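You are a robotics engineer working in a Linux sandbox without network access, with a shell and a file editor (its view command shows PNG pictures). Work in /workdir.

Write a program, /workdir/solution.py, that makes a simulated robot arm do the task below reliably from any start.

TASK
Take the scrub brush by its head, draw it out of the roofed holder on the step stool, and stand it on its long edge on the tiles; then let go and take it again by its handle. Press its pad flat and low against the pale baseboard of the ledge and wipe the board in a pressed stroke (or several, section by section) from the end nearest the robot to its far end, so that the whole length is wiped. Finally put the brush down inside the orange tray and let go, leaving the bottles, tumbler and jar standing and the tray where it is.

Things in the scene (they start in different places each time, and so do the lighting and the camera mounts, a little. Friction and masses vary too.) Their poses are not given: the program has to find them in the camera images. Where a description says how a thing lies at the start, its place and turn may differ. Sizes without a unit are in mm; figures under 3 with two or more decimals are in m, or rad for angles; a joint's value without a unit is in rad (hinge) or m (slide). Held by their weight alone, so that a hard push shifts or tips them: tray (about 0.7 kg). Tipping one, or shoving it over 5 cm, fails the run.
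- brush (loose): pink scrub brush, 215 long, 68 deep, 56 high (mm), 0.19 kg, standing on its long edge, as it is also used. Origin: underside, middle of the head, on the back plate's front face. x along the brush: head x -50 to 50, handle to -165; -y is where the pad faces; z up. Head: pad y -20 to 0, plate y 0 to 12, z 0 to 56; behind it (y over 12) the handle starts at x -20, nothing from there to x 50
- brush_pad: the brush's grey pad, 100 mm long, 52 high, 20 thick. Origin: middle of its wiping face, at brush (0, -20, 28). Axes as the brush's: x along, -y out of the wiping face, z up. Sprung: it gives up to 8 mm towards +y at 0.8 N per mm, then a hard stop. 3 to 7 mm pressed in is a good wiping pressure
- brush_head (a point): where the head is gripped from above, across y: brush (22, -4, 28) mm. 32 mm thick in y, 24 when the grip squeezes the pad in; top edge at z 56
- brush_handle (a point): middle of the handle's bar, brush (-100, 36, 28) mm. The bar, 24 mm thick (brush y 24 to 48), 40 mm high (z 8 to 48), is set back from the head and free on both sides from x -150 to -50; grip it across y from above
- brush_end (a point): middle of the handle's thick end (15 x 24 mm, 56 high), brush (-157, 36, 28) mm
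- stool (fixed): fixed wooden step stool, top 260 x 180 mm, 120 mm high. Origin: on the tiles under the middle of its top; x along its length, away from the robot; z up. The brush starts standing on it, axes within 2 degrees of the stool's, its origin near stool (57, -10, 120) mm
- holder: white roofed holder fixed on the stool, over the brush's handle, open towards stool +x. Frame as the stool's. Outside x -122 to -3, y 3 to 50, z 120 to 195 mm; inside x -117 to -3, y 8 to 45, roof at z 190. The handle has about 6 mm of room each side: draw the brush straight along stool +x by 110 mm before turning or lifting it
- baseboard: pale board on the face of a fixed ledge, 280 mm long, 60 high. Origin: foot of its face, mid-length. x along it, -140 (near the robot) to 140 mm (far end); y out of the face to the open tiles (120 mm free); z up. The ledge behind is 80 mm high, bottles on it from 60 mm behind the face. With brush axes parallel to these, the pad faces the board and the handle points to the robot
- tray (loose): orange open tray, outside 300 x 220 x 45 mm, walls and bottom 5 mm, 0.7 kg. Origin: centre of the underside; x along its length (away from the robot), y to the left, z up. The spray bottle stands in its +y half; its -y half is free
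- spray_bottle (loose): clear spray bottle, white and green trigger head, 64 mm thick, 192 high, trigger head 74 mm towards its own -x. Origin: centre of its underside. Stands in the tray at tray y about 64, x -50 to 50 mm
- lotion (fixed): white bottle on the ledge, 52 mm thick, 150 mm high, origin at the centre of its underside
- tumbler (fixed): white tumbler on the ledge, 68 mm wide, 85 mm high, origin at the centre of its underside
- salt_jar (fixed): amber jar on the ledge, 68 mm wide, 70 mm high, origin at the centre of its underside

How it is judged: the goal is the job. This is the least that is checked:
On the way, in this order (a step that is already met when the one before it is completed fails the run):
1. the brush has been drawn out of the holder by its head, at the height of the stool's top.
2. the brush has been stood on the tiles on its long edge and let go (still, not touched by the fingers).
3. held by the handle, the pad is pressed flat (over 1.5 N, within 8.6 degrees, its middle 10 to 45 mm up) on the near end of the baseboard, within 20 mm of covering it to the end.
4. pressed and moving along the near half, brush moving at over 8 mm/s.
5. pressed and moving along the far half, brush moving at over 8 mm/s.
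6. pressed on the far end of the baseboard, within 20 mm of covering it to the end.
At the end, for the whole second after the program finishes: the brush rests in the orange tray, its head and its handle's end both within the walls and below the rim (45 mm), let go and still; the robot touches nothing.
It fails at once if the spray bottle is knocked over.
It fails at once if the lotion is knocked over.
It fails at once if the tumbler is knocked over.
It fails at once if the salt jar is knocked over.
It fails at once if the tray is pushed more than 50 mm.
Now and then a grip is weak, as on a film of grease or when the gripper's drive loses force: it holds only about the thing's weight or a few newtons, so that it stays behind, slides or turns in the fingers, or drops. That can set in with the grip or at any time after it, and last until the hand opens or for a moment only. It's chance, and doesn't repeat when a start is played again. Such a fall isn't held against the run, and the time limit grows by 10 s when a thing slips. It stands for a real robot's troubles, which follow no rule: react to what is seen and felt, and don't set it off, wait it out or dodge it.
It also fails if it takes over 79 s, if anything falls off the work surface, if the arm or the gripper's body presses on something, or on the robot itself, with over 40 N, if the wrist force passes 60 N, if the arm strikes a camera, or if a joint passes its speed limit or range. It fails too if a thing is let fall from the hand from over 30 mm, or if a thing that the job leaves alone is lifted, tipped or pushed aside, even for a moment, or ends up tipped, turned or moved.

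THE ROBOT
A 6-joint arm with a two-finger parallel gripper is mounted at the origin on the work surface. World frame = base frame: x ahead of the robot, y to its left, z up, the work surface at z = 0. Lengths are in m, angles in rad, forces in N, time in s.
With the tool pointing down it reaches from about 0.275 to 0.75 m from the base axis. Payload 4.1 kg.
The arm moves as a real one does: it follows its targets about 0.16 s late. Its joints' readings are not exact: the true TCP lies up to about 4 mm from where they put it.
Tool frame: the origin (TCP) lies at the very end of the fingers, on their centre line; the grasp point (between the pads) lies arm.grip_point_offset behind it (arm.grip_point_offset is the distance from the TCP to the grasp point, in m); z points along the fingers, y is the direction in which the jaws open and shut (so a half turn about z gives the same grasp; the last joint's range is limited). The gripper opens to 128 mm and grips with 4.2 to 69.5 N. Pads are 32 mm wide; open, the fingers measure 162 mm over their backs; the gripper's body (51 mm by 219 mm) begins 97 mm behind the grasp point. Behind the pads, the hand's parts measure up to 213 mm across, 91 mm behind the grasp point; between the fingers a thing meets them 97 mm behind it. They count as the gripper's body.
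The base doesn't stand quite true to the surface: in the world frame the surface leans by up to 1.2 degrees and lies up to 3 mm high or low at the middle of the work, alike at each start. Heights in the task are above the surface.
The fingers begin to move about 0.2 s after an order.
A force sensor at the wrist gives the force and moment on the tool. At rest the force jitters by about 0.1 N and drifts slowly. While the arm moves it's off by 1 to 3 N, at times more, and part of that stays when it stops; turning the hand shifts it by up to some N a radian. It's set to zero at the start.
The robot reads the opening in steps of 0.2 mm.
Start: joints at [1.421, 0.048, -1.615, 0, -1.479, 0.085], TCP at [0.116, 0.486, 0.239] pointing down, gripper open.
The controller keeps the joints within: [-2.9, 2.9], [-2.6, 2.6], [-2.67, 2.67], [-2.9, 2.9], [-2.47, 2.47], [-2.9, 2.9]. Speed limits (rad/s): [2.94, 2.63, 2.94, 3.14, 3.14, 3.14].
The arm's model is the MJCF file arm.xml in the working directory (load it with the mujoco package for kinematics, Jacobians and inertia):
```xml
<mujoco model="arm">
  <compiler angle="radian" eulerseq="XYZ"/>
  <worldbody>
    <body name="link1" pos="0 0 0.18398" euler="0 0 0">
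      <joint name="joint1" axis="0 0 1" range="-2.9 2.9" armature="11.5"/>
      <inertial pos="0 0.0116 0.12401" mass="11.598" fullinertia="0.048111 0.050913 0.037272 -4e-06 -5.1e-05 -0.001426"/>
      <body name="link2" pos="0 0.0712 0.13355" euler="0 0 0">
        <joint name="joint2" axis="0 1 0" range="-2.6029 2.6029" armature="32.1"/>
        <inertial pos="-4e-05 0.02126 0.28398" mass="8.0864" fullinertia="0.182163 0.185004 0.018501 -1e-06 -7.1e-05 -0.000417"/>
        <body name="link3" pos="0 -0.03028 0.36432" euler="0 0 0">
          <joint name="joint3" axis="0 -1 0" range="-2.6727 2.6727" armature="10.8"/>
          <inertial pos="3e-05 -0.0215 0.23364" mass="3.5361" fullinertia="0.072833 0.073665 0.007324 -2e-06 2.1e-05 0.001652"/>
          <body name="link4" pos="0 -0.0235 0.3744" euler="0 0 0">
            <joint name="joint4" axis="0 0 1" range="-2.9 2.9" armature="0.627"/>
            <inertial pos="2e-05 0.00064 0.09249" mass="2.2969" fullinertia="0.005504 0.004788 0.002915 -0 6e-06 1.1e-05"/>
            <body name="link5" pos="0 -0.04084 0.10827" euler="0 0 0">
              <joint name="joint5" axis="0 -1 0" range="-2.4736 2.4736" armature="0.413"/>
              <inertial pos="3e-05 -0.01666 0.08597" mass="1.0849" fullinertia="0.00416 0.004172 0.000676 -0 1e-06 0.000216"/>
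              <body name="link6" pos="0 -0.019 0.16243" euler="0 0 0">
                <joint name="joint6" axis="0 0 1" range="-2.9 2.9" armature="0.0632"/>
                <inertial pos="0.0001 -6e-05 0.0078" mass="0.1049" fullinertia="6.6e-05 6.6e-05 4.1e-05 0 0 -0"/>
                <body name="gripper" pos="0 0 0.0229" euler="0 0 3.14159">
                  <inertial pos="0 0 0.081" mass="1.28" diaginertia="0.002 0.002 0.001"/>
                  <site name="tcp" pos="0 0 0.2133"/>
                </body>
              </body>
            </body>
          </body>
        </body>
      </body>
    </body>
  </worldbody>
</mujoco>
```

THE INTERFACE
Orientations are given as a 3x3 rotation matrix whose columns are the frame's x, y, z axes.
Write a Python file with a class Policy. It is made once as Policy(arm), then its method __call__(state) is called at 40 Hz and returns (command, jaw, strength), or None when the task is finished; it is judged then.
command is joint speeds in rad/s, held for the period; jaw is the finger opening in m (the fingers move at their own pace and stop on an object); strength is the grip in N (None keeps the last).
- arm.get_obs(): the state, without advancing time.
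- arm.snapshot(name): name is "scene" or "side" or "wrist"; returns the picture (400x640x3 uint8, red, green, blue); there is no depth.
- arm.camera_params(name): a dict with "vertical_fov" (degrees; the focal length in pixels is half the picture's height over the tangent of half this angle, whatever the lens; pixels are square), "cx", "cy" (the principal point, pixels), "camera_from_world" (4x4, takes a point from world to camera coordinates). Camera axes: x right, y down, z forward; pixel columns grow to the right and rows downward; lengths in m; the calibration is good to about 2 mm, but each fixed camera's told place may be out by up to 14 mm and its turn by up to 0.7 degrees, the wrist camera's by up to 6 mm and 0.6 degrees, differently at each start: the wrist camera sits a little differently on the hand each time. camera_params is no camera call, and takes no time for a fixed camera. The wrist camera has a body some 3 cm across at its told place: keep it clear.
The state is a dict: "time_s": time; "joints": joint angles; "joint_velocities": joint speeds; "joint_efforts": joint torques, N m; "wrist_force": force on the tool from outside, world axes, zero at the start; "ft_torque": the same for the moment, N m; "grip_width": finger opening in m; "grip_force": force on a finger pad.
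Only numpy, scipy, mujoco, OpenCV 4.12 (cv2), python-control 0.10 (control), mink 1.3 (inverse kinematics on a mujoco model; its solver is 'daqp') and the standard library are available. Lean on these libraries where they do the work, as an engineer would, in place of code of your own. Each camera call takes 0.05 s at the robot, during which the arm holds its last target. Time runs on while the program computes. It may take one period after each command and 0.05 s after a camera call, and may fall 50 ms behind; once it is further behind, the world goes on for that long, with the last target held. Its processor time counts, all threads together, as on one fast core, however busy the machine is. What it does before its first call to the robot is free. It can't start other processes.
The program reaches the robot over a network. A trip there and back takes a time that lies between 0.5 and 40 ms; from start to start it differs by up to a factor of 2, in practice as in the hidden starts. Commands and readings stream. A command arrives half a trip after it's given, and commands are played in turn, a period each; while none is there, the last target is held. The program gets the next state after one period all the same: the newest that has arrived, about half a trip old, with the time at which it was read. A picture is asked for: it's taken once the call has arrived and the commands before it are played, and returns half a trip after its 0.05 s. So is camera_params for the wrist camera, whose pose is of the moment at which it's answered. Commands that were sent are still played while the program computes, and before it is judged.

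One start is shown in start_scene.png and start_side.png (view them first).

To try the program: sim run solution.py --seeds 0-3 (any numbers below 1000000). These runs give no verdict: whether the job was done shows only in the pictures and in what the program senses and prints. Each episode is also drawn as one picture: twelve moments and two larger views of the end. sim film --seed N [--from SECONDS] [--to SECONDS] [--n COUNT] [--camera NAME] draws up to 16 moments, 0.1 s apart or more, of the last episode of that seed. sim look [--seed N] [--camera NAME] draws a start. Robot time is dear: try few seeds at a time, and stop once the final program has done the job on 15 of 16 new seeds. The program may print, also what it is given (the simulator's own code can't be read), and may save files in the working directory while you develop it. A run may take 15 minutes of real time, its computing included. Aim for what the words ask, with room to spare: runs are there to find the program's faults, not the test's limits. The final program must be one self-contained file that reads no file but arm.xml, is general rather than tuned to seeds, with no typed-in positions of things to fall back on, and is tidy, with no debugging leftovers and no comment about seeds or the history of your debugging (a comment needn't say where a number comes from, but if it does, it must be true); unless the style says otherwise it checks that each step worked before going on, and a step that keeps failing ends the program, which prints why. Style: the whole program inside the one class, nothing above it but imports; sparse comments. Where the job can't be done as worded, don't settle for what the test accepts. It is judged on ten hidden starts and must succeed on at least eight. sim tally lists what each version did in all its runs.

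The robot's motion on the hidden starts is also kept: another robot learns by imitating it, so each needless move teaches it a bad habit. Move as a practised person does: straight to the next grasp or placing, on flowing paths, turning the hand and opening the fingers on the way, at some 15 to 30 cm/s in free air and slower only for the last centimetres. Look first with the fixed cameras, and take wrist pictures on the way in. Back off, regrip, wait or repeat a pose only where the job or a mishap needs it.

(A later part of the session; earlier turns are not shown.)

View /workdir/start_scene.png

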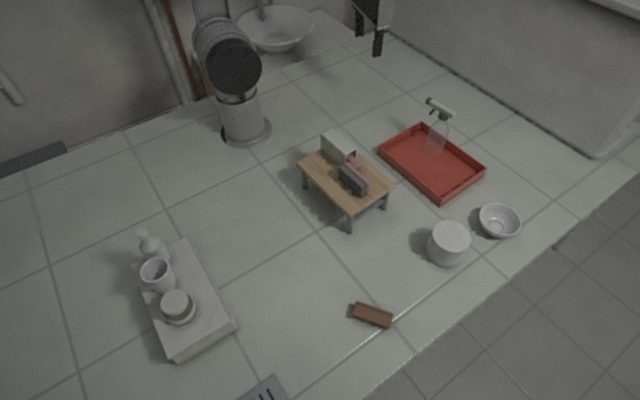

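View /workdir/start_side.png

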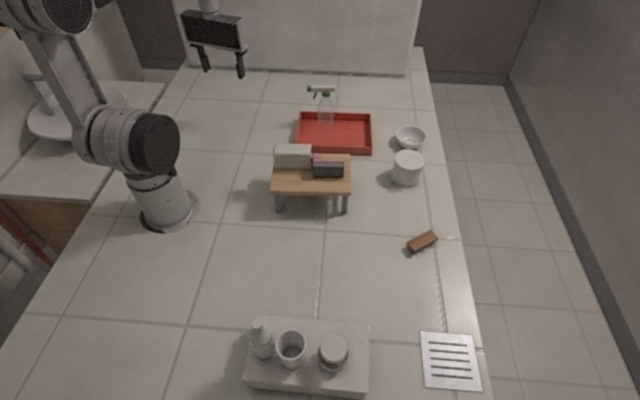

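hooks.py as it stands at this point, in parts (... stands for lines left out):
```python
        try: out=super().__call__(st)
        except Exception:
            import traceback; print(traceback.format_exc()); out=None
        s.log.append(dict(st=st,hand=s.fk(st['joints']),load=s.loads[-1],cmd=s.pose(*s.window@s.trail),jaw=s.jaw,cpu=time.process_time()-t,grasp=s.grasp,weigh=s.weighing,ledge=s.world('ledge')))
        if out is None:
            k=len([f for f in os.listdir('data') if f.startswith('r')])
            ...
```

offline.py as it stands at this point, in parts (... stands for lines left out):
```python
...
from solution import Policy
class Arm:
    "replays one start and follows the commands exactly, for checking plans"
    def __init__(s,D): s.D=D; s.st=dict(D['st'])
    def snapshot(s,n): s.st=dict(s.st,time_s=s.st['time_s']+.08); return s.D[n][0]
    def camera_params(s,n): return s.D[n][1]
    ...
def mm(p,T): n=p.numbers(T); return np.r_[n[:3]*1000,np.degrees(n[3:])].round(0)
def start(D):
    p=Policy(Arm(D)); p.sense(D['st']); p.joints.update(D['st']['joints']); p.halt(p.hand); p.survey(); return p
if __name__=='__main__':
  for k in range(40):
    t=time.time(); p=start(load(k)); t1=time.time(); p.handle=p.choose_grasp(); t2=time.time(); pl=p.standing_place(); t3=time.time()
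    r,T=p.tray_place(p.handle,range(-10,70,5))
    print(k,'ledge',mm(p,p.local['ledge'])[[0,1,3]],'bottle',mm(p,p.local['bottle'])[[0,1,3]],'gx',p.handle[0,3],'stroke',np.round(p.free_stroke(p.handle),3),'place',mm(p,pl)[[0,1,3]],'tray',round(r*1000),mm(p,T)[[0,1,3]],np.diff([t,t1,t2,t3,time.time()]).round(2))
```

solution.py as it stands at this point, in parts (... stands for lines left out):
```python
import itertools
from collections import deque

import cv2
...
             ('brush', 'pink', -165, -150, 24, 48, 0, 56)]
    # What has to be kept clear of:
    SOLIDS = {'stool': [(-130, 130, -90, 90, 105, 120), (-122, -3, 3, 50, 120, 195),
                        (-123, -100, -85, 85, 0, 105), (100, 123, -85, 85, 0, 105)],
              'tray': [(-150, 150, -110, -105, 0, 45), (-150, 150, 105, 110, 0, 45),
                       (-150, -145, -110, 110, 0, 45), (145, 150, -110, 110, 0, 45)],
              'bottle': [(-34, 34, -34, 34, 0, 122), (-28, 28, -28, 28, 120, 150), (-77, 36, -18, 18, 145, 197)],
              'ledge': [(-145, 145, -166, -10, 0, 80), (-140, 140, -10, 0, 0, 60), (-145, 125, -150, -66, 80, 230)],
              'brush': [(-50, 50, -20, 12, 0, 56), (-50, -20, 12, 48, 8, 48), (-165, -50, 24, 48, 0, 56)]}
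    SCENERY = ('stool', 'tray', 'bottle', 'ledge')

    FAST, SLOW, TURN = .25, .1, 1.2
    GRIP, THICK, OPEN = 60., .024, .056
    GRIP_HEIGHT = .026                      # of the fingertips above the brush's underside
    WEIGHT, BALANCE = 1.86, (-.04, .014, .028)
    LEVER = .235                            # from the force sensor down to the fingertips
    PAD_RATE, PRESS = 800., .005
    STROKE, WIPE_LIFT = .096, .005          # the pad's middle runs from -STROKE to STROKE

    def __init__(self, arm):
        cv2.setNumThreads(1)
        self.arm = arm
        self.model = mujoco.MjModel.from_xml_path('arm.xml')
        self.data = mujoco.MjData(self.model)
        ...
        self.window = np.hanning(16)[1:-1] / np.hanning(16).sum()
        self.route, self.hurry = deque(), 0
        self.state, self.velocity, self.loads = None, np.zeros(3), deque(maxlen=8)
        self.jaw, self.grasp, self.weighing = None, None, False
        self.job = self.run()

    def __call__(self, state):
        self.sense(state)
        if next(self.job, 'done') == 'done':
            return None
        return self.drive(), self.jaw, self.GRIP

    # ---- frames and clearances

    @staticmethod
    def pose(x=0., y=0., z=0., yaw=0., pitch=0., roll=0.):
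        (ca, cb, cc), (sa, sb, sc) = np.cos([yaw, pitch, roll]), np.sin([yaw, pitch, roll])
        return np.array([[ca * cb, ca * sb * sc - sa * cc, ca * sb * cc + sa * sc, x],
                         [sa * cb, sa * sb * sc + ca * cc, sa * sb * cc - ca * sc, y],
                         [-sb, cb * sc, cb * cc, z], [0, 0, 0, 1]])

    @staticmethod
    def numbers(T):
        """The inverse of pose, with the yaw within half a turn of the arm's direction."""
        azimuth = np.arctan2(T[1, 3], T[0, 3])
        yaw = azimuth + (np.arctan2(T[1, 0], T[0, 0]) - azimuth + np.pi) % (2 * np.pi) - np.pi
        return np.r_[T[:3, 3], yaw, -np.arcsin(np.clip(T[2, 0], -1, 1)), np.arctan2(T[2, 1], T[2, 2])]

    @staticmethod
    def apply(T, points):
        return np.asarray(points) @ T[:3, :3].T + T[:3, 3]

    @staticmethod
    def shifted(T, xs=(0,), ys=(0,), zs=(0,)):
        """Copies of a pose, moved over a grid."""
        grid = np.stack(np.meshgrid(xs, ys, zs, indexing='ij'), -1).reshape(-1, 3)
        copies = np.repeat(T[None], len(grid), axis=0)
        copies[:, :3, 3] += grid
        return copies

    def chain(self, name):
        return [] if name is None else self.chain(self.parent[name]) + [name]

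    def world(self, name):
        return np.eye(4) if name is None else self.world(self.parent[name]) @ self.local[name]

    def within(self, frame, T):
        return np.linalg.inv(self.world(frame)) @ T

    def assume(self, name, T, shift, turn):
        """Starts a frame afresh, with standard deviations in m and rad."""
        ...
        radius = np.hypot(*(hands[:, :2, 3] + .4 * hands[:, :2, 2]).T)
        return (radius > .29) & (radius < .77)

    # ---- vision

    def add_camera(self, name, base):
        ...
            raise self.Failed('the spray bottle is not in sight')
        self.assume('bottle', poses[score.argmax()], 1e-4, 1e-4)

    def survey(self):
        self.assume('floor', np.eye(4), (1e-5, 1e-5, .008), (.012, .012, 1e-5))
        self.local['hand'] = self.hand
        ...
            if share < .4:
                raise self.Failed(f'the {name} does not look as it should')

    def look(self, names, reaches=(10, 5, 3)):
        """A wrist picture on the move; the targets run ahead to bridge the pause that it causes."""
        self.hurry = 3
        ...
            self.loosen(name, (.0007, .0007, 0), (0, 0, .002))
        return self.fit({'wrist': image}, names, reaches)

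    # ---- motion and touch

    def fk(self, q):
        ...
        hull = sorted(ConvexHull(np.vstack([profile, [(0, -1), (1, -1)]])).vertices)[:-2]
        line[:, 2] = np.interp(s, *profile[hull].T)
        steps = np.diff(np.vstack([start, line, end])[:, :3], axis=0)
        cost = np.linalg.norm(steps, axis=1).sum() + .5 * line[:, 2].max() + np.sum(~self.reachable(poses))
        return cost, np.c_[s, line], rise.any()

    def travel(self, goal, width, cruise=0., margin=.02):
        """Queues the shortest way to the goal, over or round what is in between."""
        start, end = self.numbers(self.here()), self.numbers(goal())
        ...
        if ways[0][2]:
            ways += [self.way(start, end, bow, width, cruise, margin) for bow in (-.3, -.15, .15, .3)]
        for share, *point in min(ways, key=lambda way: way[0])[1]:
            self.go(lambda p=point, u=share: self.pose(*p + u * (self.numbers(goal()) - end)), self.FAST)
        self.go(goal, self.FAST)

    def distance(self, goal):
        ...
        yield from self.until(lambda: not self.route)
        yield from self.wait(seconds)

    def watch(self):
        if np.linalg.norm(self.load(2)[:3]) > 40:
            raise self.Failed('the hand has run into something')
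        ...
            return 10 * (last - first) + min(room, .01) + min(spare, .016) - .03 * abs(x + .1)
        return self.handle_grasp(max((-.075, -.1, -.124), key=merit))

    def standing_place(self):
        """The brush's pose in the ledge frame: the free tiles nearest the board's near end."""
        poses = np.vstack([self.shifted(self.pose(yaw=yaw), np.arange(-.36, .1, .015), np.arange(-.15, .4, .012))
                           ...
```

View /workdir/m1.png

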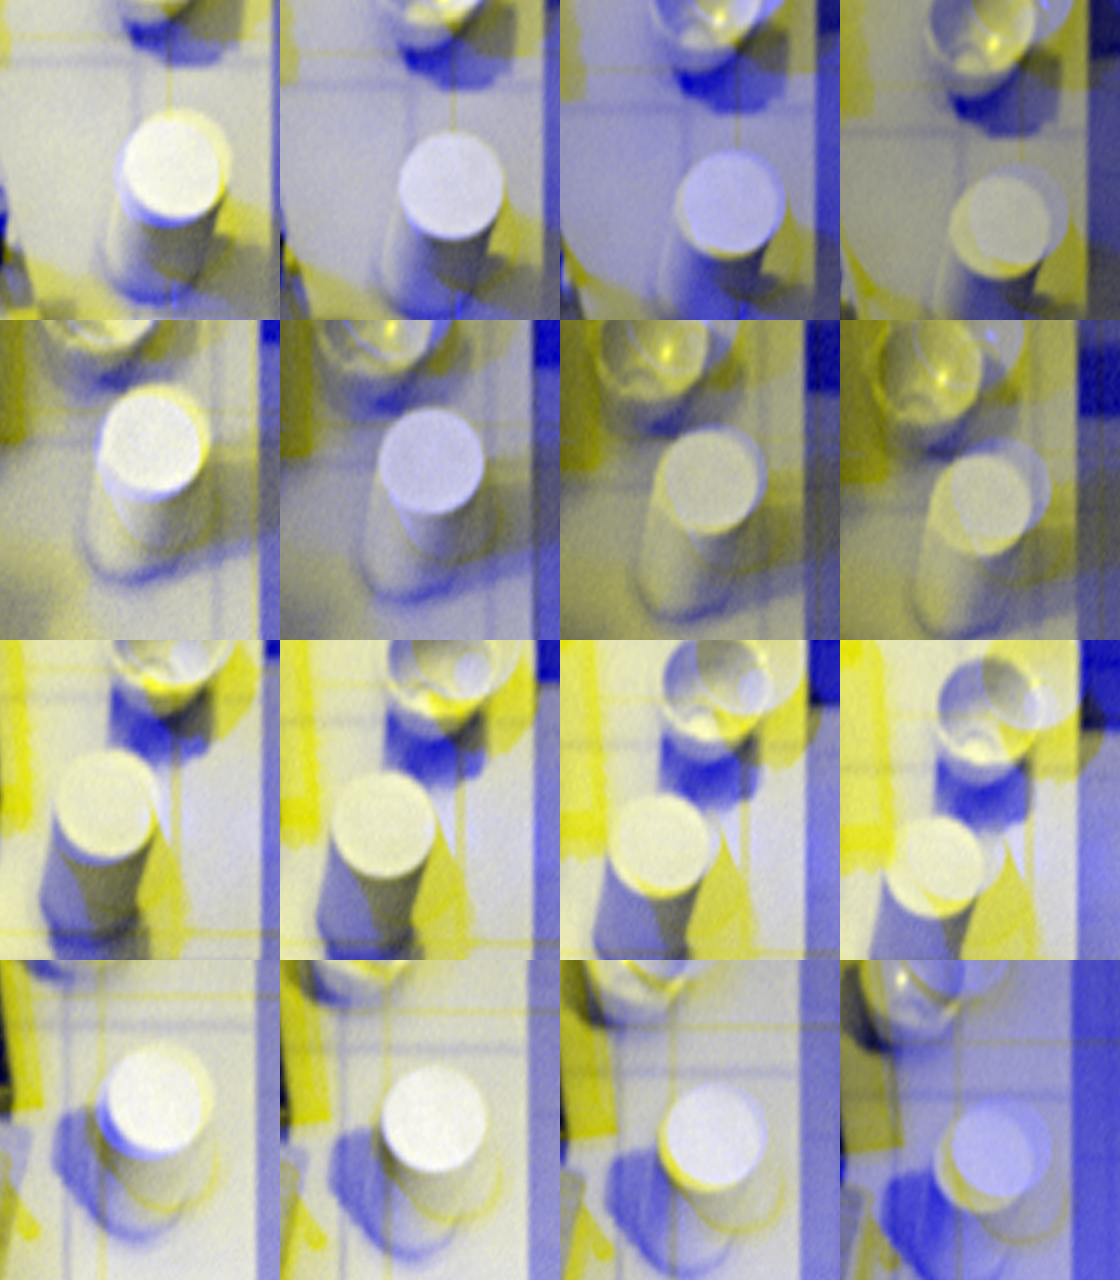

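```bash
cd /workdir; python - <<'E'
s=open('solution.py').read()

def sub(old,new):
    global s
    assert s.count(old)==1,(s.count(old),old); s=s.replace(old,new)
def span(a,b,new):
    global s
    i=s.index(a); j=s.index(b,i) if b else len(s); s=s[:i]+new+s[j:]

span("    SCENERY = ","    def __init__","""    SCENERY = ('stool', 'tray', 'bottle', 'ledge')
    # Pitch and roll of the ways the brush can rest; 'tipping' is a tilt from which it falls upright.
    ATTITUDES = {'upright': (0, 0), 'back': (0, -np.pi / 2), 'inverted': (0, np.pi), 'pad': (-.365, np.pi / 2)}
    Grasp = namedtuple('Grasp', 'pose width')   # the hand's pose in the brush frame, and what the jaws close to

    FAST, SLOW, TURN, WIPE = .26, .1, 1.2, .08  # speeds
    FIRM, LIGHT = 60., 8.                       # grip forces
    WEIGHT, BALANCE = 1.86, (-.053, .026, .028)
    LEVER = .233                                # from the force sensor down to the pad's middle
    PAD_RATE, PRESS = 800., (.005, .0068)       # usual depth, and the deepest where the stool is close
    STROKE, WIPE_LIFT = .096, .005              # the pad's middle runs from -STROKE to STROKE

""")
sub("""                        (-123, -100""","""                        (-123, -100""")
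sub("""              'brush': [(-50, 50, -20, 12""","""              'floor': [(-2000, 2000, -2000, 2000, -100, 0)],
              'brush': [(-50, 50, -20, 12""")
sub("from collections import deque","from collections import deque, namedtuple")
sub("""        self.jaw, self.grasp, self.weighing = None, None, False
""","""        self.jaw, self.strength = None, self.FIRM
        self.meant, self.grasp, self.checks = None, None, set()
        self.drawn, self.stood, self.wiped = False, False, None
""")
sub("self.jaw, self.GRIP","self.jaw, self.strength")
span("    @staticmethod\n    def reachable","    # ---- vision",'''    @staticmethod
    def reachable(hands, farthest=.8):
        """Within the arm's span, the last joint's range, and clear of a straight wrist."""
        wrist = hands[:, :3, 3] + .4 * hands[:, :3, 2] - (0, 0, .32)
        radius = np.hypot(*wrist[:, :2].T)
        ahead, _, lean = np.einsum('ni,nij->jn', wrist[:, :2] / radius[:, None], hands[:, :2, :3])
        return (radius > .29) & (np.linalg.norm(wrist, axis=1) < farthest) & (ahead > -.8) & (lean > -.4)

    def corners(self, T):
        return self.apply(T, np.array([corner for box in self.SOLIDS['brush']
                                       for corner in itertools.product(box[:2], box[2:4], box[4:])]) / 1000)

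    def resting(self, attitude, yaw=0., tip=0.):
        """The brush's pose on a level surface with the middle of its length at the origin."""
        T = self.pose(yaw=yaw, roll=tip) @ self.pose(0, 0, 0, 0, *self.ATTITUDES[attitude]) @ self.pose(.057, -.02, -.028)
        T[2, 3] -= self.corners(T)[:, 2].min()
        return T

    def in_tray(self, T):
        """Whether the brush's head and the end of its handle are inside the walls and below the rim."""
        points = self.apply(self.within('tray', T), [(.022, -.004, .028), (-.157, .036, .028)])
        return np.all(abs(points) < (.143, .103, .042))

    def on_stool(self):
        """Whether the brush stands in line with the holder."""
        x, y, z, *_ = self.numbers(T := self.within('stool', self.world('brush')))
        return .03 < x < .2 and abs(y + .01) < .025 and abs(z - .125) < .03 and min(T[0, 0], T[2, 2]) > .95

''')
sub("# Pitch and roll of the ways the brush can rest; 'tipping' is a tilt from which it falls upright.","# Pitch and roll of the ways in which the brush can rest.")

sub("    def survey(self):",'''    def likeness(self, images, poses):
        """How well the brush at each pose would explain the pink and grey in the pictures."""
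        spots, normals, pink = [], [], []
        for _, colour, *box in (part for part in self.PARTS if part[0] == 'brush'):
            box = np.reshape(box, (3, 2)) / 1000
            for axis, side in itertools.product((1, 2), (0, 1)):
                for x in np.linspace(*box[0], 2 * int(np.ptp(box[0]) / .04 + 1) + 1)[1::2]:
                    spot = np.r_[x, box[1:].mean(1)]
                    spot[axis] = box[axis, side]
                    if not (axis == 1 and 0 < spot[1] < .002):
                        spots.append(spot)
                        normals.append(np.eye(3)[axis] * (2 * side - 1))
                        pink.append(colour == 'pink')
        turns, score = poses[:, :3, :3].transpose(0, 2, 1), 0
        points, normals = spots @ turns + poses[:, None, :3, 3], normals @ turns
        for camera, image in images.items():
            sight = self.world(camera)[:3, 3] - points
            weight = np.clip(4 * np.sum(sight * normals, axis=2) / np.linalg.norm(sight, axis=2), 0, 1)
            seen = self.sample(self.brush_colours(image), self.project(camera, points))
            score += np.sum(weight * np.where(pink, seen[..., 0], seen[..., 1]), axis=1) / (weight.sum(1) + 1)
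        return score

    def brush_colours(self, image):
        level, rg, gb = cv2.split(self.features(cv2.blur(image, (3, 3))))
        pink = np.exp(-((rg - .065) / .03) ** 2 - ((gb + .002) / .018) ** 2)
        grey = np.exp(-((level + .07) / .05) ** 2 - ((rg - .008) / .025) ** 2 - ((gb + .012) / .015) ** 2)
        return np.pad(np.dstack([pink, .7 * grey - pink / 2])[1:-1, 1:-1], ((1, 1), (1, 1), (0, 0)))

    def pictures(self):
        return {camera: self.picture(camera) for camera in ('scene', 'side', 'wrist')}

    def find_brush(self):
        """Searches the whole table for a dropped brush, in every way it can rest."""
        images = self.pictures()
        spots = self.shifted(np.eye(4), np.arange(.1, .9, .012), np.arange(-.6, .7, .012))
        for name, length, width, height in (('tray', .145, .105, .005), ('stool', .14, .1, .12), ('ledge', .145, .166, .08)):
            x, y = (np.linalg.inv(self.local[name]) @ spots)[:, :2, 3].T
            over = (abs(x) < length) & (abs(y) < width) & ((y < 0) | (name != 'ledge')) & (spots[:, 2, 3] == 0)
            spots = np.vstack([spots, self.pose(z=height) @ spots[over]])
        middles = self.apply(self.world('floor'), spots[:, :3, 3] + (0, 0, .035))
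        votes = sum(np.sqrt(self.sample(cv2.blur(cv2.erode(self.brush_colours(image)[..., 0], np.ones((3, 3))), (21, 21)),
                                        self.project(camera, middles)).clip(0)) for camera, image in images.items())
        spots = spots[np.argsort(-votes)[:150]]
        self.parent['brush'] = 'floor'
        saved, found = (dict(self.local), self.cov.copy()), []
        for attitude in self.ATTITUDES:
            poses = np.vstack([spots @ self.resting(attitude, yaw) for yaw in np.radians(range(0, 360, 12))])
            score = self.likeness(images, self.world('floor') @ poses)
            self.local, self.cov = dict(saved[0]), saved[1].copy()
            self.assume('brush', poses[score.argmax()], .015, .2)
            share = self.fit(images, ['brush'], (12, 8, 5, 3))['brush']
            found.append((share + self.likeness(images, self.world('brush')[None])[0] / 2, share, self.local, self.cov))
        _, share, self.local, self.cov = max(found, key=lambda f: f[0])
        if share < .4:
            raise self.Slipped('the brush is not to be seen')

    def refit_grasp(self, images, shift, turn):
        """Fits the held brush, free to have slid and turned between the jaws. Returns its slide and turn."""
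        self.assume('brush', np.linalg.inv(self.grasp), .0005, .003)
        (x, y, z), at = self.grasp[:3, :3].T, self.grasp[:3, 3]
        ways = np.array([np.r_[x, 0, 0, 0] * shift, np.r_[z, 0, 0, 0] * shift, np.r_[np.cross(at, y), y] * turn])
        self.cov[self.slot['brush'], self.slot['brush']] += ways.T @ ways
        share = self.fit(images, ['brush'], (10, 5, 3))['brush']
        x, _, z, _, pitch, _ = self.numbers(np.linalg.inv(self.local['brush'] @ self.meant.pose))
        return share, np.hypot(x, z), pitch

    def inspect_grasp(self):
        """Finds how the brush now lies between the jaws, however far it has turned."""
        images, slides = self.pictures(), np.arange(-.06, .061, .01)
        grasps = np.vstack([self.meant.pose @ self.shifted(self.pose(pitch=turn), slides, zs=slides[3:-3])
                            for turn in np.radians(range(-85, 86, 5))])
        score = self.likeness(images, self.local['hand'] @ np.linalg.inv(grasps))
        self.grasp = grasps[np.argmax(score - 2 * np.linalg.norm(grasps[:, :3, 3] - self.grasp[:3, 3], axis=1))]
        _, slide, turn = self.refit_grasp(images, .01, .1)
        x, _, z, *_ = self.numbers(np.linalg.inv(self.local['brush'] @ self.meant.pose))
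        self.grasp = self.meant.pose @ self.pose(x, 0, z, 0, turn)
        return slide, turn

    def survey(self):''')
sub("x, _, z, _, pitch, _ = self.numbers(np.linalg.inv(self.local['brush'] @ self.meant.pose))\n        return share, np.hypot(x, z), pitch",
    "x, _, z, _, pitch, _ = self.numbers(np.linalg.inv(self.local['brush'] @ self.meant.pose))\n        return share, x, z, pitch")
sub("""        _, slide, turn = self.refit_grasp(images, .01, .1)
        x, _, z, *_ = self.numbers(np.linalg.inv(self.local['brush'] @ self.meant.pose))
""","""        _, x, z, turn = self.refit_grasp(images, .01, .1)
""")
sub("        return slide, turn\n","        return np.hypot(x, z), turn\n")
sub("Returns its slide and turn.","Returns the share that fits and those moves.")
span("    def look(self","    # ---- motion",'''    def glance(self):
        """A wrist picture on the move; the targets run ahead to bridge the pause that it causes."""
        self.hurry = 3
        yield from self.wait(2 * self.DT)
        return {'wrist': self.picture('wrist')}

    def look(self, reaches=(12, 6, 3)):
        """Corrects everything in the wrist camera's view. Returns how well the brush fits."""
        images = yield from self.glance()
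        names = ['stool', 'tray', 'ledge']
        for name in names:
            self.loosen(name, (.0007, .0007, 0), (0, 0, .002))
        if self.grasp is None:
            return self.fit(images, names + ['brush'], reaches)['brush']
        self.fit(images, names, reaches)
        share, x, z, turn = self.refit_grasp(images, .006, .1)
        moved = self.corners(np.linalg.inv(self.meant.pose @ self.pose(x, 0, z, 0, turn))) - self.corners(np.linalg.inv(self.grasp))
        if share < .5 or abs(moved[:, 0].mean()) > .008 or moved[:, 2].min() < -.014:
            raise self.Slipped('the brush has moved in the fingers')
        return share

''')
sub("np.sum(~self.reachable(poses))","np.sum(~self.reachable(np.array([self.pose(*point) for point in line]), .83))")
sub("def travel(self, goal, width, cruise=0., margin=.02):","def travel(self, goal, width, cruise=0., margin=.02, speed=FAST):")
sub("- end)), self.FAST)\n        self.go(goal, self.FAST)","- end)), speed)\n        self.go(goal, speed)")
span("    def watch(self):",None,'''    def holding(self):
        return self.grasp is not None and self.state['grip_width'] > self.meant.width - .01

    def carrying(self):
        """Whether the brush's weight pulls on the hand where it should."""
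        expected = -np.cross(self.apply(np.linalg.inv(self.grasp), self.BALANCE), self.WEIGHT * self.hand[2, :3])[1]
        felt = np.median([load[4] for load in self.loads]) - self.tare[4]
        return self.hand[2, 2] < .95 or abs(expected) < .07 or .4 < felt / expected < 2.5

    def watch(self):
        if np.linalg.norm(self.load(2)[:3]) > 40:
            raise self.Failed('the hand has run into something')
        if self.grasp is not None and not self.holding():
            raise self.Slipped('the brush has left the fingers')
        if 'grip' in self.checks and self.state['grip_force'] < .7 * self.FIRM:
            raise self.Slipped('the grip has gone weak')
        if 'weight' in self.checks:
            if not self.carrying():
                raise self.Slipped('the brush no longer hangs level in the hand')
            if abs(self.load(1)[4] - self.load(8)[4]) > .25:
                raise self.Slipped('the brush has had a jolt')

    # ---- choices

    def top_grasp(self, centre, width, attitude='upright', yaw=0., depth=.002):
        """From above on a brush resting in the given attitude, with the fingertips just past the centre."""
        level = self.pose(0, 0, 0, 0, *self.ATTITUDES[attitude]).T
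        return self.Grasp(self.pose(*centre) @ level @ self.pose(z=-depth, yaw=yaw), width)

    def head_grasp(self, attitude='upright', yaw=0.):
        return self.top_grasp((.02, 0, .028), .024, attitude, yaw)

    def handle_grasp(self, x, attitude='upright', yaw=0.):
        if attitude in ('upright', 'inverted'):
            return self.top_grasp((x, .036, .028), .024, attitude, yaw)
        return self.top_grasp((x, .036, .028), .04, attitude, yaw, .006)

    def ends_grasp(self, roll, yaw):
        """Across the head's length and slanted, so that a swing of the hand rolls the brush a quarter turn."""
        return self.Grasp(self.pose(0, -.004, .028, 0, 0, roll) @ self.pose(z=-.004, yaw=yaw + np.pi / 2), .1)

    def moves(self):
        """Grasps, and the attitudes to put the brush down in, that lead to its standing free; the best first."""
        yaws, xs = (0, np.pi), (-.11, -.08, -.13)
        yield from ((self.head_grasp(yaw=yaw), 'upright', 0, .8) for yaw in yaws)
        yield from ((self.handle_grasp(x, yaw=yaw), 'upright', 0, .8) for x in xs for yaw in yaws)
        yield from ((self.ends_grasp(np.pi / 4, yaw), 'upright', 0, .55) for yaw in yaws)
        yield from ((self.handle_grasp(-.08, 'pad', yaw), 'pad', -.84, .8) for yaw in yaws)
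        yield from ((self.ends_grasp(3 * np.pi / 4, yaw), 'back', 0, .55) for yaw in yaws)
        for attitude in ('back', 'pad', 'inverted'):
            yield from ((self.handle_grasp(x, attitude, yaw), attitude, 0, .8) for x in xs for yaw in yaws)
        yield from ((self.head_grasp('inverted', yaw), 'inverted', 0, .8) for yaw in yaws)

    def opening(self, grasp, level=.8):
        """The widest jaw opening with which the grasp can be entered; None if it can't."""
        lane = self.world('brush') @ grasp.pose @ self.shifted(np.eye(4), zs=(0, .025, .05))
        if lane[0, 2, 2] > level and self.reachable(lane, .83).all():
            for spare in (.032, .022, .013):
                width = min(grasp.width + spare, .127)
                if self.clearance(lane, width, None, self.SCENERY + ('floor',)).min() > spare / 8:
                    return width

    def on_board(self, x, depth):
        """The brush's pose in the ledge frame with its pad pressed in by depth."""
        return self.pose(x, .02 - depth, self.WIPE_LIFT)

    def free_stroke(self, grasp):
        """The longest stroke that the stool leaves room for: first and last x, where to leave, and the least room."""
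        xs = np.linspace(-self.STROKE, self.STROKE, 65)

        def room(depth, zs=(0,)):
            hands = self.world('ledge') @ self.shifted(self.on_board(0, depth), xs, zs=zs) @ grasp
            return self.clearance(hands, .024, grasp, ('stool', 'tray')).reshape(len(xs), -1).min(1)

        pressed, loose = room(self.PRESS[1]), room(-.004, (0, .06)) > .001
        runs = np.split(np.arange(len(xs)), np.flatnonzero(pressed < 0))
        run = max((run[np.cumsum(loose[run]) > 0] for run in runs), key=len)
        if len(run) < 2:
            return 0., 0., 0., 0.
        return xs[run[0]], xs[run[-1]], xs[run[loose[run]][-1]], pressed[run].min()

    def tray_place(self, grasp, degrees=range(-10, 70, 5)):
        """The room and the brush's pose in the tray, turned as little as keeps the hand clear of the spray bottle."""
        best = (-np.inf,)
        for angle in degrees:
            poses = self.shifted(self.resting('upright', np.radians(angle)),
                                 np.arange(-.048, .049, .006), np.arange(-.064, .017, .005), (.005,))
            poses = poses[self.gaps(self.world('tray') @ poses, self.SOLIDS['brush'], ('tray',)) > .003]
            if len(poses):
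                hands = self.world('tray') @ poses @ grasp
                room = self.clearance(hands, .038, grasp, ('stool', 'tray', 'bottle')) - ~self.reachable(hands)
                i = room.argmax()
                best = max(best, (min(room[i], .018) - 3e-5 * abs(angle), room[i], poses[i]), key=lambda b: b[0])
        return best[1:]

    def choose_handle(self):
        """Where along the handle to grip, for room along the board and in the tray."""
        def merit(x):
            grasp = self.handle_grasp(x).pose
            first, last, _, room = self.free_stroke(grasp)
            spare = self.tray_place(grasp, range(0, 70, 10))[0]
            return 10 * (last - first) + min(room, .01) + min(spare, .016) - .03 * abs(x + .108)
        return self.handle_grasp(max((-.08, -.108, -.124), key=merit))

    def free_place(self, grasp, width, attitude='upright', tip=0., near=None):
        """The brush's pose in the ledge frame on free tiles, as near as may be to a point or to the stroke's start."""
        yaws, xs, ys = (0, -.4, .4, -.8, .8, -1.2, 1.2), np.arange(-.48, .03, .015), np.arange(-.16, .8, .012)
        poses = np.vstack([self.shifted(self.resting(attitude, yaw, tip), xs, ys) for yaw in yaws])
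        target = (-self.STROKE, .02) if near is None else self.within('ledge', near)[:2, 3]
        way = np.linalg.norm(poses[:, :2, 3] - target, axis=1) + .2 * abs(poses[:, 1, 0])
        brushes = self.world('ledge') @ poses
        following = {'upright': self.handle, 'back': self.ends_grasp(np.pi / 4, 0), 'pad': self.handle_grasp(-.08, 'pad'),
                     'inverted': self.ends_grasp(3 * np.pi / 4, 0)}[attitude]
        usable = self.reachable(brushes @ grasp, .75) & self.reachable(brushes @ following.pose, .75)
        order, least = np.flatnonzero(usable)[np.argsort(way[usable])], .04 if tip else .007
        for batch in np.array_split(order, len(order) // 300 + 1):
            room = np.minimum(self.clearance(brushes[batch] @ grasp, width + .032, grasp),
                              self.gaps(brushes[batch] @ following.pose, self.hand_boxes(following.width + .032)))
            if np.any(room > least):
                return poses[batch[np.argmin(way[batch] - 6 * np.minimum(room, least + .011) + (room <= least))]]
        raise self.Failed('there is no free place on the tiles')

    # ---- the job

    def take(self, grasp, level=.8):
        """Comes in along the fingers, correcting by wrist pictures, and closes on the brush."""
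        self.jaw = self.opening(grasp, level)
        if self.jaw is None:
            raise self.Failed('there is no room to take the brush')
        entry = grasp.pose.copy()
        if entry[0, 3] > .01:  # on the head, the pad's side gives way as the jaws close
            entry[1, 3] -= .003
        above = self.at('brush', entry @ self.pose(z=.05))
        self.travel(above, self.jaw)
        self.go(self.at('brush', entry), self.SLOW)
        if self.distance(above) > .35:
            yield from self.until(lambda: self.distance(above) < .25)
            yield from self.look((18, 10, 5, 3))
        yield from self.until(lambda: self.distance(above) < .06)
        if (yield from self.look()) < .45:
            raise self.Slipped('the brush is not where it was expected')
        yield from self.arrive(.25)
        self.jaw, self.strength = 0., self.FIRM
        yield from self.wait(.2)
        self.tare = self.load(8)
        self.go(self.at('brush', grasp.pose), .02)
        yield from self.until(lambda: self.state['grip_force'] > .9 * self.FIRM, .7)
        x, _, z, _, pitch, _ = self.numbers(np.linalg.inv(grasp.pose) @ self.within('brush', self.hand))
        self.halt()
        self.meant, self.grasp, self.checks = grasp, grasp.pose @ self.pose(x, 0, z, 0, pitch), {'grip'}
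        self.parent['brush'] = 'hand'
        self.assume('brush', np.linalg.inv(self.grasp), .001, .005)
        if abs(self.state['grip_width'] - grasp.width) > .005:
            raise self.Slipped('the fingers have not closed on the brush as they should')

    def weigh_from(self, height):
        """Keeps watch on the brush's weight once the hand has risen by height."""
        start = self.hand[2, 3]
        yield from self.until(lambda: self.hand[2, 3] > start + height, .8)
        yield from self.wait(.2)
        self.checks.add('weight')

    def set_down(self, frame, T):
        """Lowers the brush until it is felt to stand, and lets go."""
        rest = self.at(frame, T @ self.grasp)
        for rise, speed in ((.014, self.SLOW), (.005, .04), (-.008, .007)):
            self.go(self.at(frame, T @ self.grasp, rise), speed)
        yield from self.until(lambda: self.distance(rest) < .022)
        self.checks.discard('weight')
        free = np.median(self.loads, axis=0)

        def touching():
            change = self.load(1) - free
            return change[2] > 4 or np.hypot(*change[3:5]) > .12

        if not (yield from self.until(touching, 3.)):
            raise self.Slipped('the brush has not touched down')
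        self.halt(self.hand)
        if self.distance(rest) > .012:
            raise self.Slipped('the brush has touched down too early')
        yield from self.let_go(self.world(frame) @ T)

    def let_go(self, rest):
        """Opens as wide as there is room for, and starts to withdraw."""
        widths = np.minimum(self.meant.width + np.array([.032, .022, .014]), .127)
        names = self.SCENERY + ('floor',)
        self.jaw = next((w for w in widths if self.gaps(self.hand[None], self.hand_boxes(w), names)[0] > .008), widths[-1])
        self.grasp, self.checks = None, set()
        self.parent['brush'] = 'floor'
        self.assume('brush', self.within('floor', rest), (.004, .004, .001), (.005, .005, .04))
        if not (yield from self.until(lambda: self.state['grip_width'] > self.jaw - .006, 1.5)):
            raise self.Failed('the fingers do not open')
        self.go(self.at(None, self.here() @ self.pose(z=.04)), .15)

    def draw_out(self):
        if self.grasp is None:
            yield from self.take(self.head_grasp())
        x = self.within('stool', self.hand @ np.linalg.inv(self.grasp))[0, 3]
        out = self.at('stool', self.pose(.177, -.0095, .124) @ self.grasp)
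        self.go(self.at('stool', self.pose(x + .002, -.0095, .124) @ self.grasp), .03)
        self.go(out, .12)
        yield from self.weigh_from(.002)
        yield from self.until(lambda: not self.route)
        self.go(self.at('stool', self.pose(.179, -.065, .15) @ self.grasp), .18)
        self.drawn = True

    def stand(self):
        """Stands the brush on free tiles, or takes a fallen brush one move nearer to that."""
        if self.grasp is None:
            move = next((move for move in self.moves() if self.opening(move[0], move[3])), None)
            if move is None:
                raise self.Failed('the brush lies where the hand cannot take it')
            grasp, *self.errand, level = move
            yield from self.take(grasp, level)
            self.go(self.at(None, self.here(), .02), self.SLOW)
        place = self.free_place(self.grasp, self.meant.width, *self.errand)
        self.travel(self.at('ledge', place @ self.grasp, .03), self.meant.width)
        if 'weight' not in self.checks:
            yield from self.weigh_from(.005)
        yield from self.set_down('ledge', place)
        if self.errand == ['upright', 0]:
            self.stood = True
        else:
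            yield from self.relocate()

    def wipe(self):
        """One stroke, held at the pad's depth by the moment that it puts on the wrist."""
        first, last, leave, room = self.free_stroke(self.grasp)
        if last <= first:
            return first, last
        press = np.clip(self.PRESS[1] + .003 - room, *self.PRESS)

        def board(x, depth):
            return self.at('ledge', self.on_board(x, depth) @ self.grasp)

        def pressed():
            return (self.load(3) - free)[3] / self.LEVER / self.PAD_RATE

        self.go(self.at(None, self.here(), self.WIPE_LIFT), .04)
        self.travel(board(first, -.003), self.meant.width, margin=.003, speed=.15)
        yield from self.weigh_from(.002)
        yield from self.until(lambda: not self.route)
        self.go(board(first, .014), .006)
        yield from self.until(lambda: self.distance(board(first, -.003)) < .012)
        self.checks.discard('weight')
        free = np.median(self.loads, axis=0)
        if not (yield from self.until(lambda: pressed() > press - .0017, 4.)):
            raise self.Slipped('the pad has not met the board')
        x, face, speed = first, None, self.WIPE if room > .005 else self.WIPE / 2
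        for end in (last, leave):
            while self.distance(board(end, (face or 0) + press)) > .004 or x != end:
                felt = .02 - self.within('ledge', self.hand @ np.linalg.inv(self.grasp))[1, 3] - pressed()
                face = felt if face is None else face + .15 * (felt - face)
                if abs(face) > .009 or not .002 < pressed() < .015:
                    raise self.Slipped('the pad is not pressing as it should')
                x = end if abs(end - x) < speed * self.DT else x + np.sign(end - x) * speed * self.DT
                self.halt()
                self.go(board(x, face + press), self.FAST)
                yield from self.wait(self.DT)
        self.go(board(leave, face - np.clip(room - .009, .003, .01)), .05)
        self.go(self.at(None, self.here(), .012), .04)
        yield from self.until(lambda: pressed() < .001, 1.)
        yield from self.wait(.15)
        self.checks.add('weight')
        yield from self.look()
        return first, last

    def stow(self):
        room, place = self.tray_place(self.grasp)
        if room < .003:
            raise self.Failed('there is no room for the hand in the tray')
        above = self.at('tray', place @ self.grasp, .065)
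        self.go(self.at(None, self.here(), .01), self.SLOW)
        self.travel(above, self.meant.width, cruise=.15)
        if 'weight' not in self.checks:
            yield from self.weigh_from(.005)
        yield from self.until(lambda: self.distance(above) < .1)
        yield from self.look()
        yield from self.set_down('tray', place)
        self.go(self.at(None, self.here(), .06), .15)
        yield from self.arrive(.3)
        if (yield from self.look()) < .45 or not self.in_tray(self.world('brush')):
            raise self.Slipped('the brush is not resting in the tray')

    # ---- mishaps

    def pivot(self, rest, turn):
        """Hand poses along which a turned brush swings level on its lowest edge, ending at rest."""
        upright, pads = rest @ self.meant.pose, self.grasp @ self.pose(z=self.arm.grip_point_offset)
        level = self.corners(rest)
        low = self.corners(upright @ np.linalg.inv(self.grasp))[:, 2].argmin()
        hands = []
        for angle in np.linspace(turn, 0, 8):
            brush = upright @ self.pose(pitch=-angle) @ np.linalg.inv(self.meant.pose)
            tilted = self.corners(brush)
            brush[:3, 3] += np.r_[level[low, :2] - tilted[low, :2], level[:, 2].min() - tilted[:, 2].min() + .001]
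            hand = upright.copy()
            hand[:3, 3] = (brush @ pads)[:3, 3] - self.arm.grip_point_offset * upright[:3, 2]
            hand[2, 3] = max(hand[2, 3], level[:, 2].min() + .008)
            hands.append(hand)
        return np.array(hands)

    def lay_down(self, turn):
        """Puts a badly held brush down, beneath the hand if there is room, and lets go."""
        seen = self.hand @ np.linalg.inv(self.grasp)
        if not self.drawn or self.on_stool() and not self.stood:
            rest = self.world('stool') @ self.pose(min(self.within('stool', seen)[0, 3], .11), -.0095, .12)
            self.drawn, hands = False, self.pivot(rest, turn)
            self.go(self.at(None, self.here()), self.SLOW)
        else:
            attitude = 'upright' if self.meant is self.handle else self.errand[0]
            x, y, _, yaw, *_ = self.numbers(self.within('floor', self.hand @ np.linalg.inv(self.meant.pose)))
            beneath = self.pose(x, y, self.resting(attitude)[2, 3], yaw, *self.ATTITUDES[attitude])
            beneath = self.world('floor') @ beneath
            if self.in_tray(beneath):
                beneath[2, 3] += .005
            spots = [beneath] + [self.world('tray') @ self.tray_place(self.meant.pose)[1]] * bool(self.wiped)
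            clear = [T for T in spots if np.hypot(*T[:2, 3]) < .72 and self.gaps(T[None], self.SOLIDS['brush'])[0] > -.001
                     and self.gaps(self.pivot(T, turn), self.hand_boxes(self.meant.width + .014)).min() > .002]
            rest = clear[0] if clear else self.world('ledge') @ self.free_place(self.meant.pose, self.meant.width, attitude, near=seen)
            hands = self.pivot(rest, turn)
            if np.linalg.norm(hands[0, :3, 3] - self.hand[:3, 3]) > .03:
                self.travel(self.at(None, hands[0], .02), self.meant.width, speed=.2)
        for hand in hands:
            self.go(self.at(None, hand), .06)
        yield from self.until(lambda: len(self.route) < len(hands))
        if (yield from self.until(lambda: not self.route or self.load(2)[2] - self.tare[2] > 3)):
            self.strength = self.LIGHT if self.route else self.strength
        yield from self.arrive(.35)
        yield from self.let_go(rest)

    def relocate(self):
        """Lifts the hand out of the cameras' way and finds the brush."""
        clear = self.numbers(self.here())
        self.go(self.at(None, self.pose(*clear[:2], max(clear[2], .14), *clear[3:])), self.FAST)
        self.go(self.at(None, self.pose(*clear[:2], max(clear[2], .2), clear[3])), self.FAST)
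        yield from self.arrive(.5)
        self.find_brush()

    def recover(self):
        """After a slip: carries on if the grip holds again, or else frees the brush and finds it."""
        pressing = self.grasp is not None and self.gaps((self.hand @ np.linalg.inv(self.grasp))[None], self.SOLIDS['brush'], ('ledge',))[0] < .002
        self.checks = set()
        self.halt()
        if pressing:
            self.go(self.at('ledge', self.pose(y=.011) @ self.within('ledge', self.here())), .05)
        if self.holding():
            yield from self.arrive(.6)
            firm = self.state['grip_force'] > .9 * self.FIRM and self.carrying()
            slide, turn = self.inspect_grasp()
            if firm and slide < .012 and abs(turn) < .15:
                self.checks = {'grip'}
                return
            yield from self.lay_down(turn)
            self.go(self.at(None, self.here(), .02), self.SLOW)
            yield from self.arrive(.3)
            self.loosen('brush', (.006, .006, 0), 0)
            if (yield from self.look((18, 10, 5, 3))) < .55:
                yield from self.relocate()
        else:
            self.grasp, self.jaw = None, max(self.jaw, .036)
            yield from self.relocate()
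        T = self.within('floor', self.world('brush'))
        self.stood = T[2, 2] > .97 and abs(T[2, 3]) < .015 and (self.wiped or not self.in_tray(self.world('brush')))
        self.drawn = not self.on_stool()

    def work(self):
        if self.grasp is None and self.wiped and self.in_tray(self.world('brush')):
            return
        if not self.drawn:
            self.errand = ['upright', 0]
            yield from self.draw_out()
        for _ in range(6):
            if self.meant is self.handle and self.grasp is not None:
                break
            if self.stood and self.grasp is None and self.opening(self.handle):
                yield from self.take(self.handle)
            else:
                self.stood = False
                yield from self.stand()
        else:
            raise self.Failed('the brush will not stand where its handle can be taken')
        if not self.wiped:
            self.wiped = yield from self.wipe()
        yield from self.stow()

    def run(self):
        self.joints.update(self.state['joints'])
        self.halt(self.hand)
        self.jaw = self.state['grip_width']
        try:
            self.survey()
            self.handle = self.choose_handle()
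            for attempt in range(7):
                try:
                    if attempt:
                        yield from self.recover()
                    yield from self.work()
                    break
                except self.Slipped as mishap:
                    print(f'At {self.state["time_s"]:.1f} s {mishap}.')
            else:
                raise self.Failed('the mishaps keep coming')
            first, last = self.wiped
            if last - first < 2 * self.STROKE - .013:
                covered = f'only x = {1000 * first - 50:.0f} to {1000 * last + 50:.0f} mm' if last > first else 'none of it'
                raise self.Failed(f'the stool stands too close to the board, and {covered} was wiped')
            print('Done.')
        except self.Failed as reason:
            print(f'Stopped: {reason}.')
''')
open('solution.py','w').write(s)
s=open('hooks.py').read()
s=s.replace("weigh=s.weighing","weigh='weight' in s.checks")
i=s.index("    def standing_place")
s=s[:i]+'''    def free_place(s,*a,**k):
        p=super().free_place(*a,**k); s.note('place',s.mm(p)); return p
    def wipe(s):
        s.note('stroke',np.round(s.free_stroke(s.grasp),4)); return (yield from super().wipe())
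    def take(s,*a,**k):
        yield from super().take(*a,**k); s.note('took',s.mm(s.grasp),'w',round(s.state['grip_width'],4))
    def let_go(s,rest):
        s.note('let go, off by',s.mm(np.linalg.inv(rest)@s.hand@np.linalg.inv(s.grasp))[:3]); yield from super().let_go(rest)
    def refit_grasp(s,*a):
        r=super().refit_grasp(*a); s.note('in hand',np.round(r,3)); return r
    def find_brush(s):
        try: super().find_brush()
        finally: s.note('found',s.mm(s.local['brush']),round(s.fits[-1][2]['brush'],2))
    def stow(s):
        r,T=s.tray_place(s.grasp) if s.TAG=='x' else (0,0)
        yield from super().stow(); s.note('in tray',s.mm(s.within('tray',s.world('brush'))))
'''
open('hooks.py','w').write(s)
s=open('offline.py').read()
s=s[:s.index("if __name__")]+'''if __name__=='__main__':
  for k in range(40):
    t=time.time(); p=start(load(k)); t1=time.time(); p.handle=p.choose_handle(); t2=time.time(); pl=p.free_place(p.head_grasp().pose,.024); t3=time.time()
    r,T=p.tray_place(p.handle.pose)
    print(k,'bottle',mm(p,p.local['bottle'])[[0,1,3]],'gx',p.handle.pose[0,3],'stroke',np.round(p.free_stroke(p.handle.pose),3),'place',mm(p,pl)[[0,1,3]],'tray',round(r*1000),mm(p,T)[[0,1,3]],p.opening(p.head_grasp()),np.diff([t,t1,t2,t3,time.time()]).round(2))
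'''
s=s.replace("    def __init__(s,D):","    grip_point_offset=.0115\n    def __init__(s,D):")
open('offline.py','w').write(s)
E
OMP_NUM_THREADS=1 python offline.py
```

```text
0 bottle [-10.  64.   3.] gx -0.124 stroke [0. 0. 0. 0.] place [-228.  -12.    0.] tray 17 [ 41. -18.  30.] 0.056 [0.27 0.03 0.01 0.02]
1 bottle [20. 67. -9.] gx -0.108 stroke [-0.096  0.096  0.096  0.041] place [-108.   72.    0.] tray 23 [ 48. -28.  25.] 0.056 [0.27 0.03 0.01 0.02]
2 bottle [ 38.  61. -14.] gx -0.108 stroke [-0.096  0.096  0.096  0.013] place [-93.  60.   0.] tray 21 [ 48. -49.  15.] 0.056 [0.27 0.03 0.01 0.02]
3 bottle [  8.  61. -14.] gx -0.108 stroke [-0.096  0.096  0.096  0.066] place [-93.  60.   0.] tray 19 [ 41. -23.  30.] 0.056 [0.27 0.03 0.01 0.02]
4 bottle [38. 61.  6.] gx -0.108 stroke [-0.096  0.096  0.096  0.019] place [-108.   60.    0.] tray 21 [ 48. -49.  15.] 0.056 [0.26 0.03 0.01 0.02]
5 bottle [-1. 61. -9.] gx -0.108 stroke [-0.096  0.096  0.096  0.048] place [-93.  72.   0.] tray 16 [ 41. -23.  30.] 0.056 [0.26 0.03 0.01 0.02]
6 bottle [  2.  61. -11.] gx -0.108 stroke [-0.096  0.096  0.096  0.013] place [-93.  60.   0.] tray 18 [ 41. -23.  30.] 0.056 [0.25 0.03 0.01 0.02]
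7 bottle [-34.  61.   0.] gx -0.124 stroke [-0.096  0.096  0.096  0.013] place [-90.  48.  23.] tray 11 [ 34. -13.  35.] 0.056 [0.24 0.03 0.01 0.02]
8 bottle [ 2. 64.  3.] gx -0.108 stroke [-0.096  0.096  0.096  0.193] place [-93.  72.   0.] tray 13 [ 35. -28.  30.] 0.056 [0.27 0.03 0.01 0.02]
9 bottle [41. 64. 11.] gx -0.108 stroke [-0.096  0.096  0.096  0.058] place [-93.  72.   0.] tray 19 [ 48. -54.  10.] 0.056 [0.25 0.03 0.01 0.02]
10 bottle [-19.  64.  -6.] gx -0.124 stroke [-0.096  0.003 -0.051  0.   ] place [-273. -132.    0.] tray 14 [ 41. -18.  30.] 0.056 [0.26 0.03 0.02 0.02]
11 bottle [ 8. 61.  3.] gx -0.108 stroke [-0.096  0.096  0.096  0.013] place [-123.   60.    0.] tray 18 [ 41. -23.  30.] 0.056 [0.24 0.03 0.01 0.02]
12 bottle [44. 61. -6.] gx -0.108 stroke [-0.096  0.096  0.096  0.092] place [-93.  72.   0.] tray 21 [ 48. -34.  15.] 0.056 [0.26 0.03 0.01 0.02]
13 bottle [50. 61.  9.] gx -0.108 stroke [-0.096  0.096  0.096  0.013] place [-93.  60.   0.] tray 18 [ 47. -59.   5.] 0.056 [0.28 0.04 0.01 0.02]
14 bottle [-49.  61.  -9.] gx -0.08 stroke [0.    0.096 0.096 0.013] place [-213.   24.    0.] tray 9 [ 83. -64. -10.] 0.056 [0.29 0.03 0.01 0.02]
15 bottle [29. 61. -6.] gx -0.108 stroke [-0.096  0.096  0.096  0.095] place [-93.  72.   0.] tray 18 [ 65. -23.  30.] 0.056 [0.26 0.03 0.01 0.02]
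16 bottle [32. 64. -6.] gx -0.108 stroke [-0.096  0.096  0.096  0.013] place [-93.  60.   0.] tray 18 [ 48. -54.  15.] 0.056 [0.26 0.03 0.01 0.02]
17 bottle [-13.  61.   0.] gx -0.124 stroke [-0.096  0.096  0.096  0.108] place [-93.  72.   0.] tray 13 [ 35. -18.  30.] 0.056 [0.26 0.03 0.01 0.02]
18 bottle [-37.  64.   3.] gx -0.124 stroke [-0.096  0.096  0.096  0.093] place [-93.  72.   0.] tray 14 [76. 40. 60.] 0.056 [0.24 0.03 0.01 0.02]
19 bottle [ 2. 61. -6.] gx -0.108 stroke [-0.096  0.096  0.096  0.013] place [-153.   60.    0.] tray 17 [ 41. -23.  30.] 0.056 [0.25 0.03 0.01 0.02]
20 bottle [11. 61.  9.] gx -0.108 stroke [-0.096  0.096  0.096  0.162] place [-93.  72.   0.] tray 16 [ 41. -23.  30.] 0.056 [0.24 0.03 0.01 0.02]
21 bottle [-4. 64. -3.] gx -0.124 stroke [-0.096  0.096  0.096  0.013] place [-93.  60.   0.] tray 17 [ 42. -28.  25.] 0.056 [0.27 0.03 0.01 0.02]
22 bottle [-49.  64.   0.] gx -0.124 stroke [-0.096  0.096  0.096  0.063] place [-93.  72.   0.] tray 14 [64. 40. 60.] 0.056 [0.31 0.03 0.01 0.03]
23 bottle [-7. 64.  3.] gx -0.124 stroke [-0.096  0.096  0.096  0.019] place [-93.  60.   0.] tray 17 [ 41. -18.  30.] 0.056 [0.31 0.03 0.01 0.02]
24 bottle [20. 64. -3.] gx -0.108 stroke [-0.096  0.096  0.096  0.104] place [-93.  72.   0.] tray 20 [ 48. -33.  25.] 0.056 [0.3  0.04 0.01 0.03]
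25 bottle [11. 61. -9.] gx -0.108 stroke [-0.096  0.096  0.096  0.031] place [-93.  60.   0.] tray 19 [ 41. -23.  30.] 0.056 [0.34 0.04 0.01 0.03]
26 bottle [-34.  64.   3.] gx -0.124 stroke [-0.096  0.096  0.096  0.151] place [-93.  72.   0.] tray 14 [82. 40. 60.] 0.056 [0.32 0.03 0.01 0.02]
27 bottle [11. 61. 11.] gx -0.124 stroke [-0.096  0.096  0.096  0.104] place [-93.  72.   0.] tray 18 [ 48. -38.  20.] 0.056 [0.31 0.04 0.01 0.03]
28 bottle [23. 61.  9.] gx -0.108 stroke [-0.096  0.096  0.096  0.013] place [-93.  60.   0.] tray 20 [ 48. -33.  25.] 0.056 [0.29 0.03 0.01 0.02]
29 bottle [-40.  61.  -9.] gx -0.124 stroke [-0.096  0.096  0.096  0.013] place [-93.  60.   0.] tray 14 [76. 40. 60.] 0.056 [0.29 0.03 0.01 0.02]
30 bottle [47. 64. -6.] gx -0.108 stroke [-0.096  0.096  0.096  0.013] place [-123.   60.    0.] tray 22 [ 48. -54.  10.] 0.056 [0.27 0.03 0.01 0.02]
31 bottle [50. 64.  3.] gx -0.108 stroke [-0.096  0.096  0.096  0.182] place [-93.  72.   0.] tray 19 [ 47. -59.   5.] 0.056 [0.27 0.03 0.01 0.02]
32 bottle [ 47.  61. -11.] gx -0.108 stroke [-0.096  0.096  0.096  0.103] place [-93.  72.   0.] tray 22 [ 48. -54.  10.] 0.056 [0.25 0.03 0.01 0.02]
33 bottle [-10.  64.  -9.] gx -0.124 stroke [-0.096  0.096  0.096  0.033] place [-153.   60.    0.] tray 15 [ 42. -28.  25.] 0.056 [0.25 0.03 0.01 0.02]
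34 bottle [23. 58.  0.] gx -0.108 stroke [-0.096  0.096  0.096  0.064] place [-93.  60.   0.] tray 20 [ 48. -33.  25.] 0.056 [0.26 0.03 0.01 0.02]
35 bottle [-25.  67.  -6.] gx -0.08 stroke [0.087 0.096 0.096 0.013] place [-258.  -12.    0.] tray 7 [12.  2. 45.] 0.056 [0.24 0.03 0.02 0.02]
36 bottle [-25.  61. -11.] gx -0.124 stroke [-0.096  0.096  0.096  0.16 ] place [-93.  72.   0.] tray 15 [85. 31. 55.] 0.056 [0.25 0.03 0.01 0.02]
37 bottle [-49.  61.   3.] gx -0.124 stroke [-0.096  0.096  0.096  0.036] place [-93.  60.   0.] tray 11 [64. 40. 60.] 0.056 [0.26 0.03 0.01 0.03]
38 bottle [29. 64. -9.] gx -0.108 stroke [-0.096  0.096  0.096  0.053] place [-93.  72.   0.] tray 22 [ 48. -38.  20.] 0.056 [0.28 0.03 0.01 0.02]
39 bottle [11. 61. -6.] gx -0.124 stroke [-0.096  0.096  0.096  0.061] place [-78.  60.   0.] tray 16 [ 42. -28.  20.] 0.056 [0.32 0.03 0.01 0.02]
```

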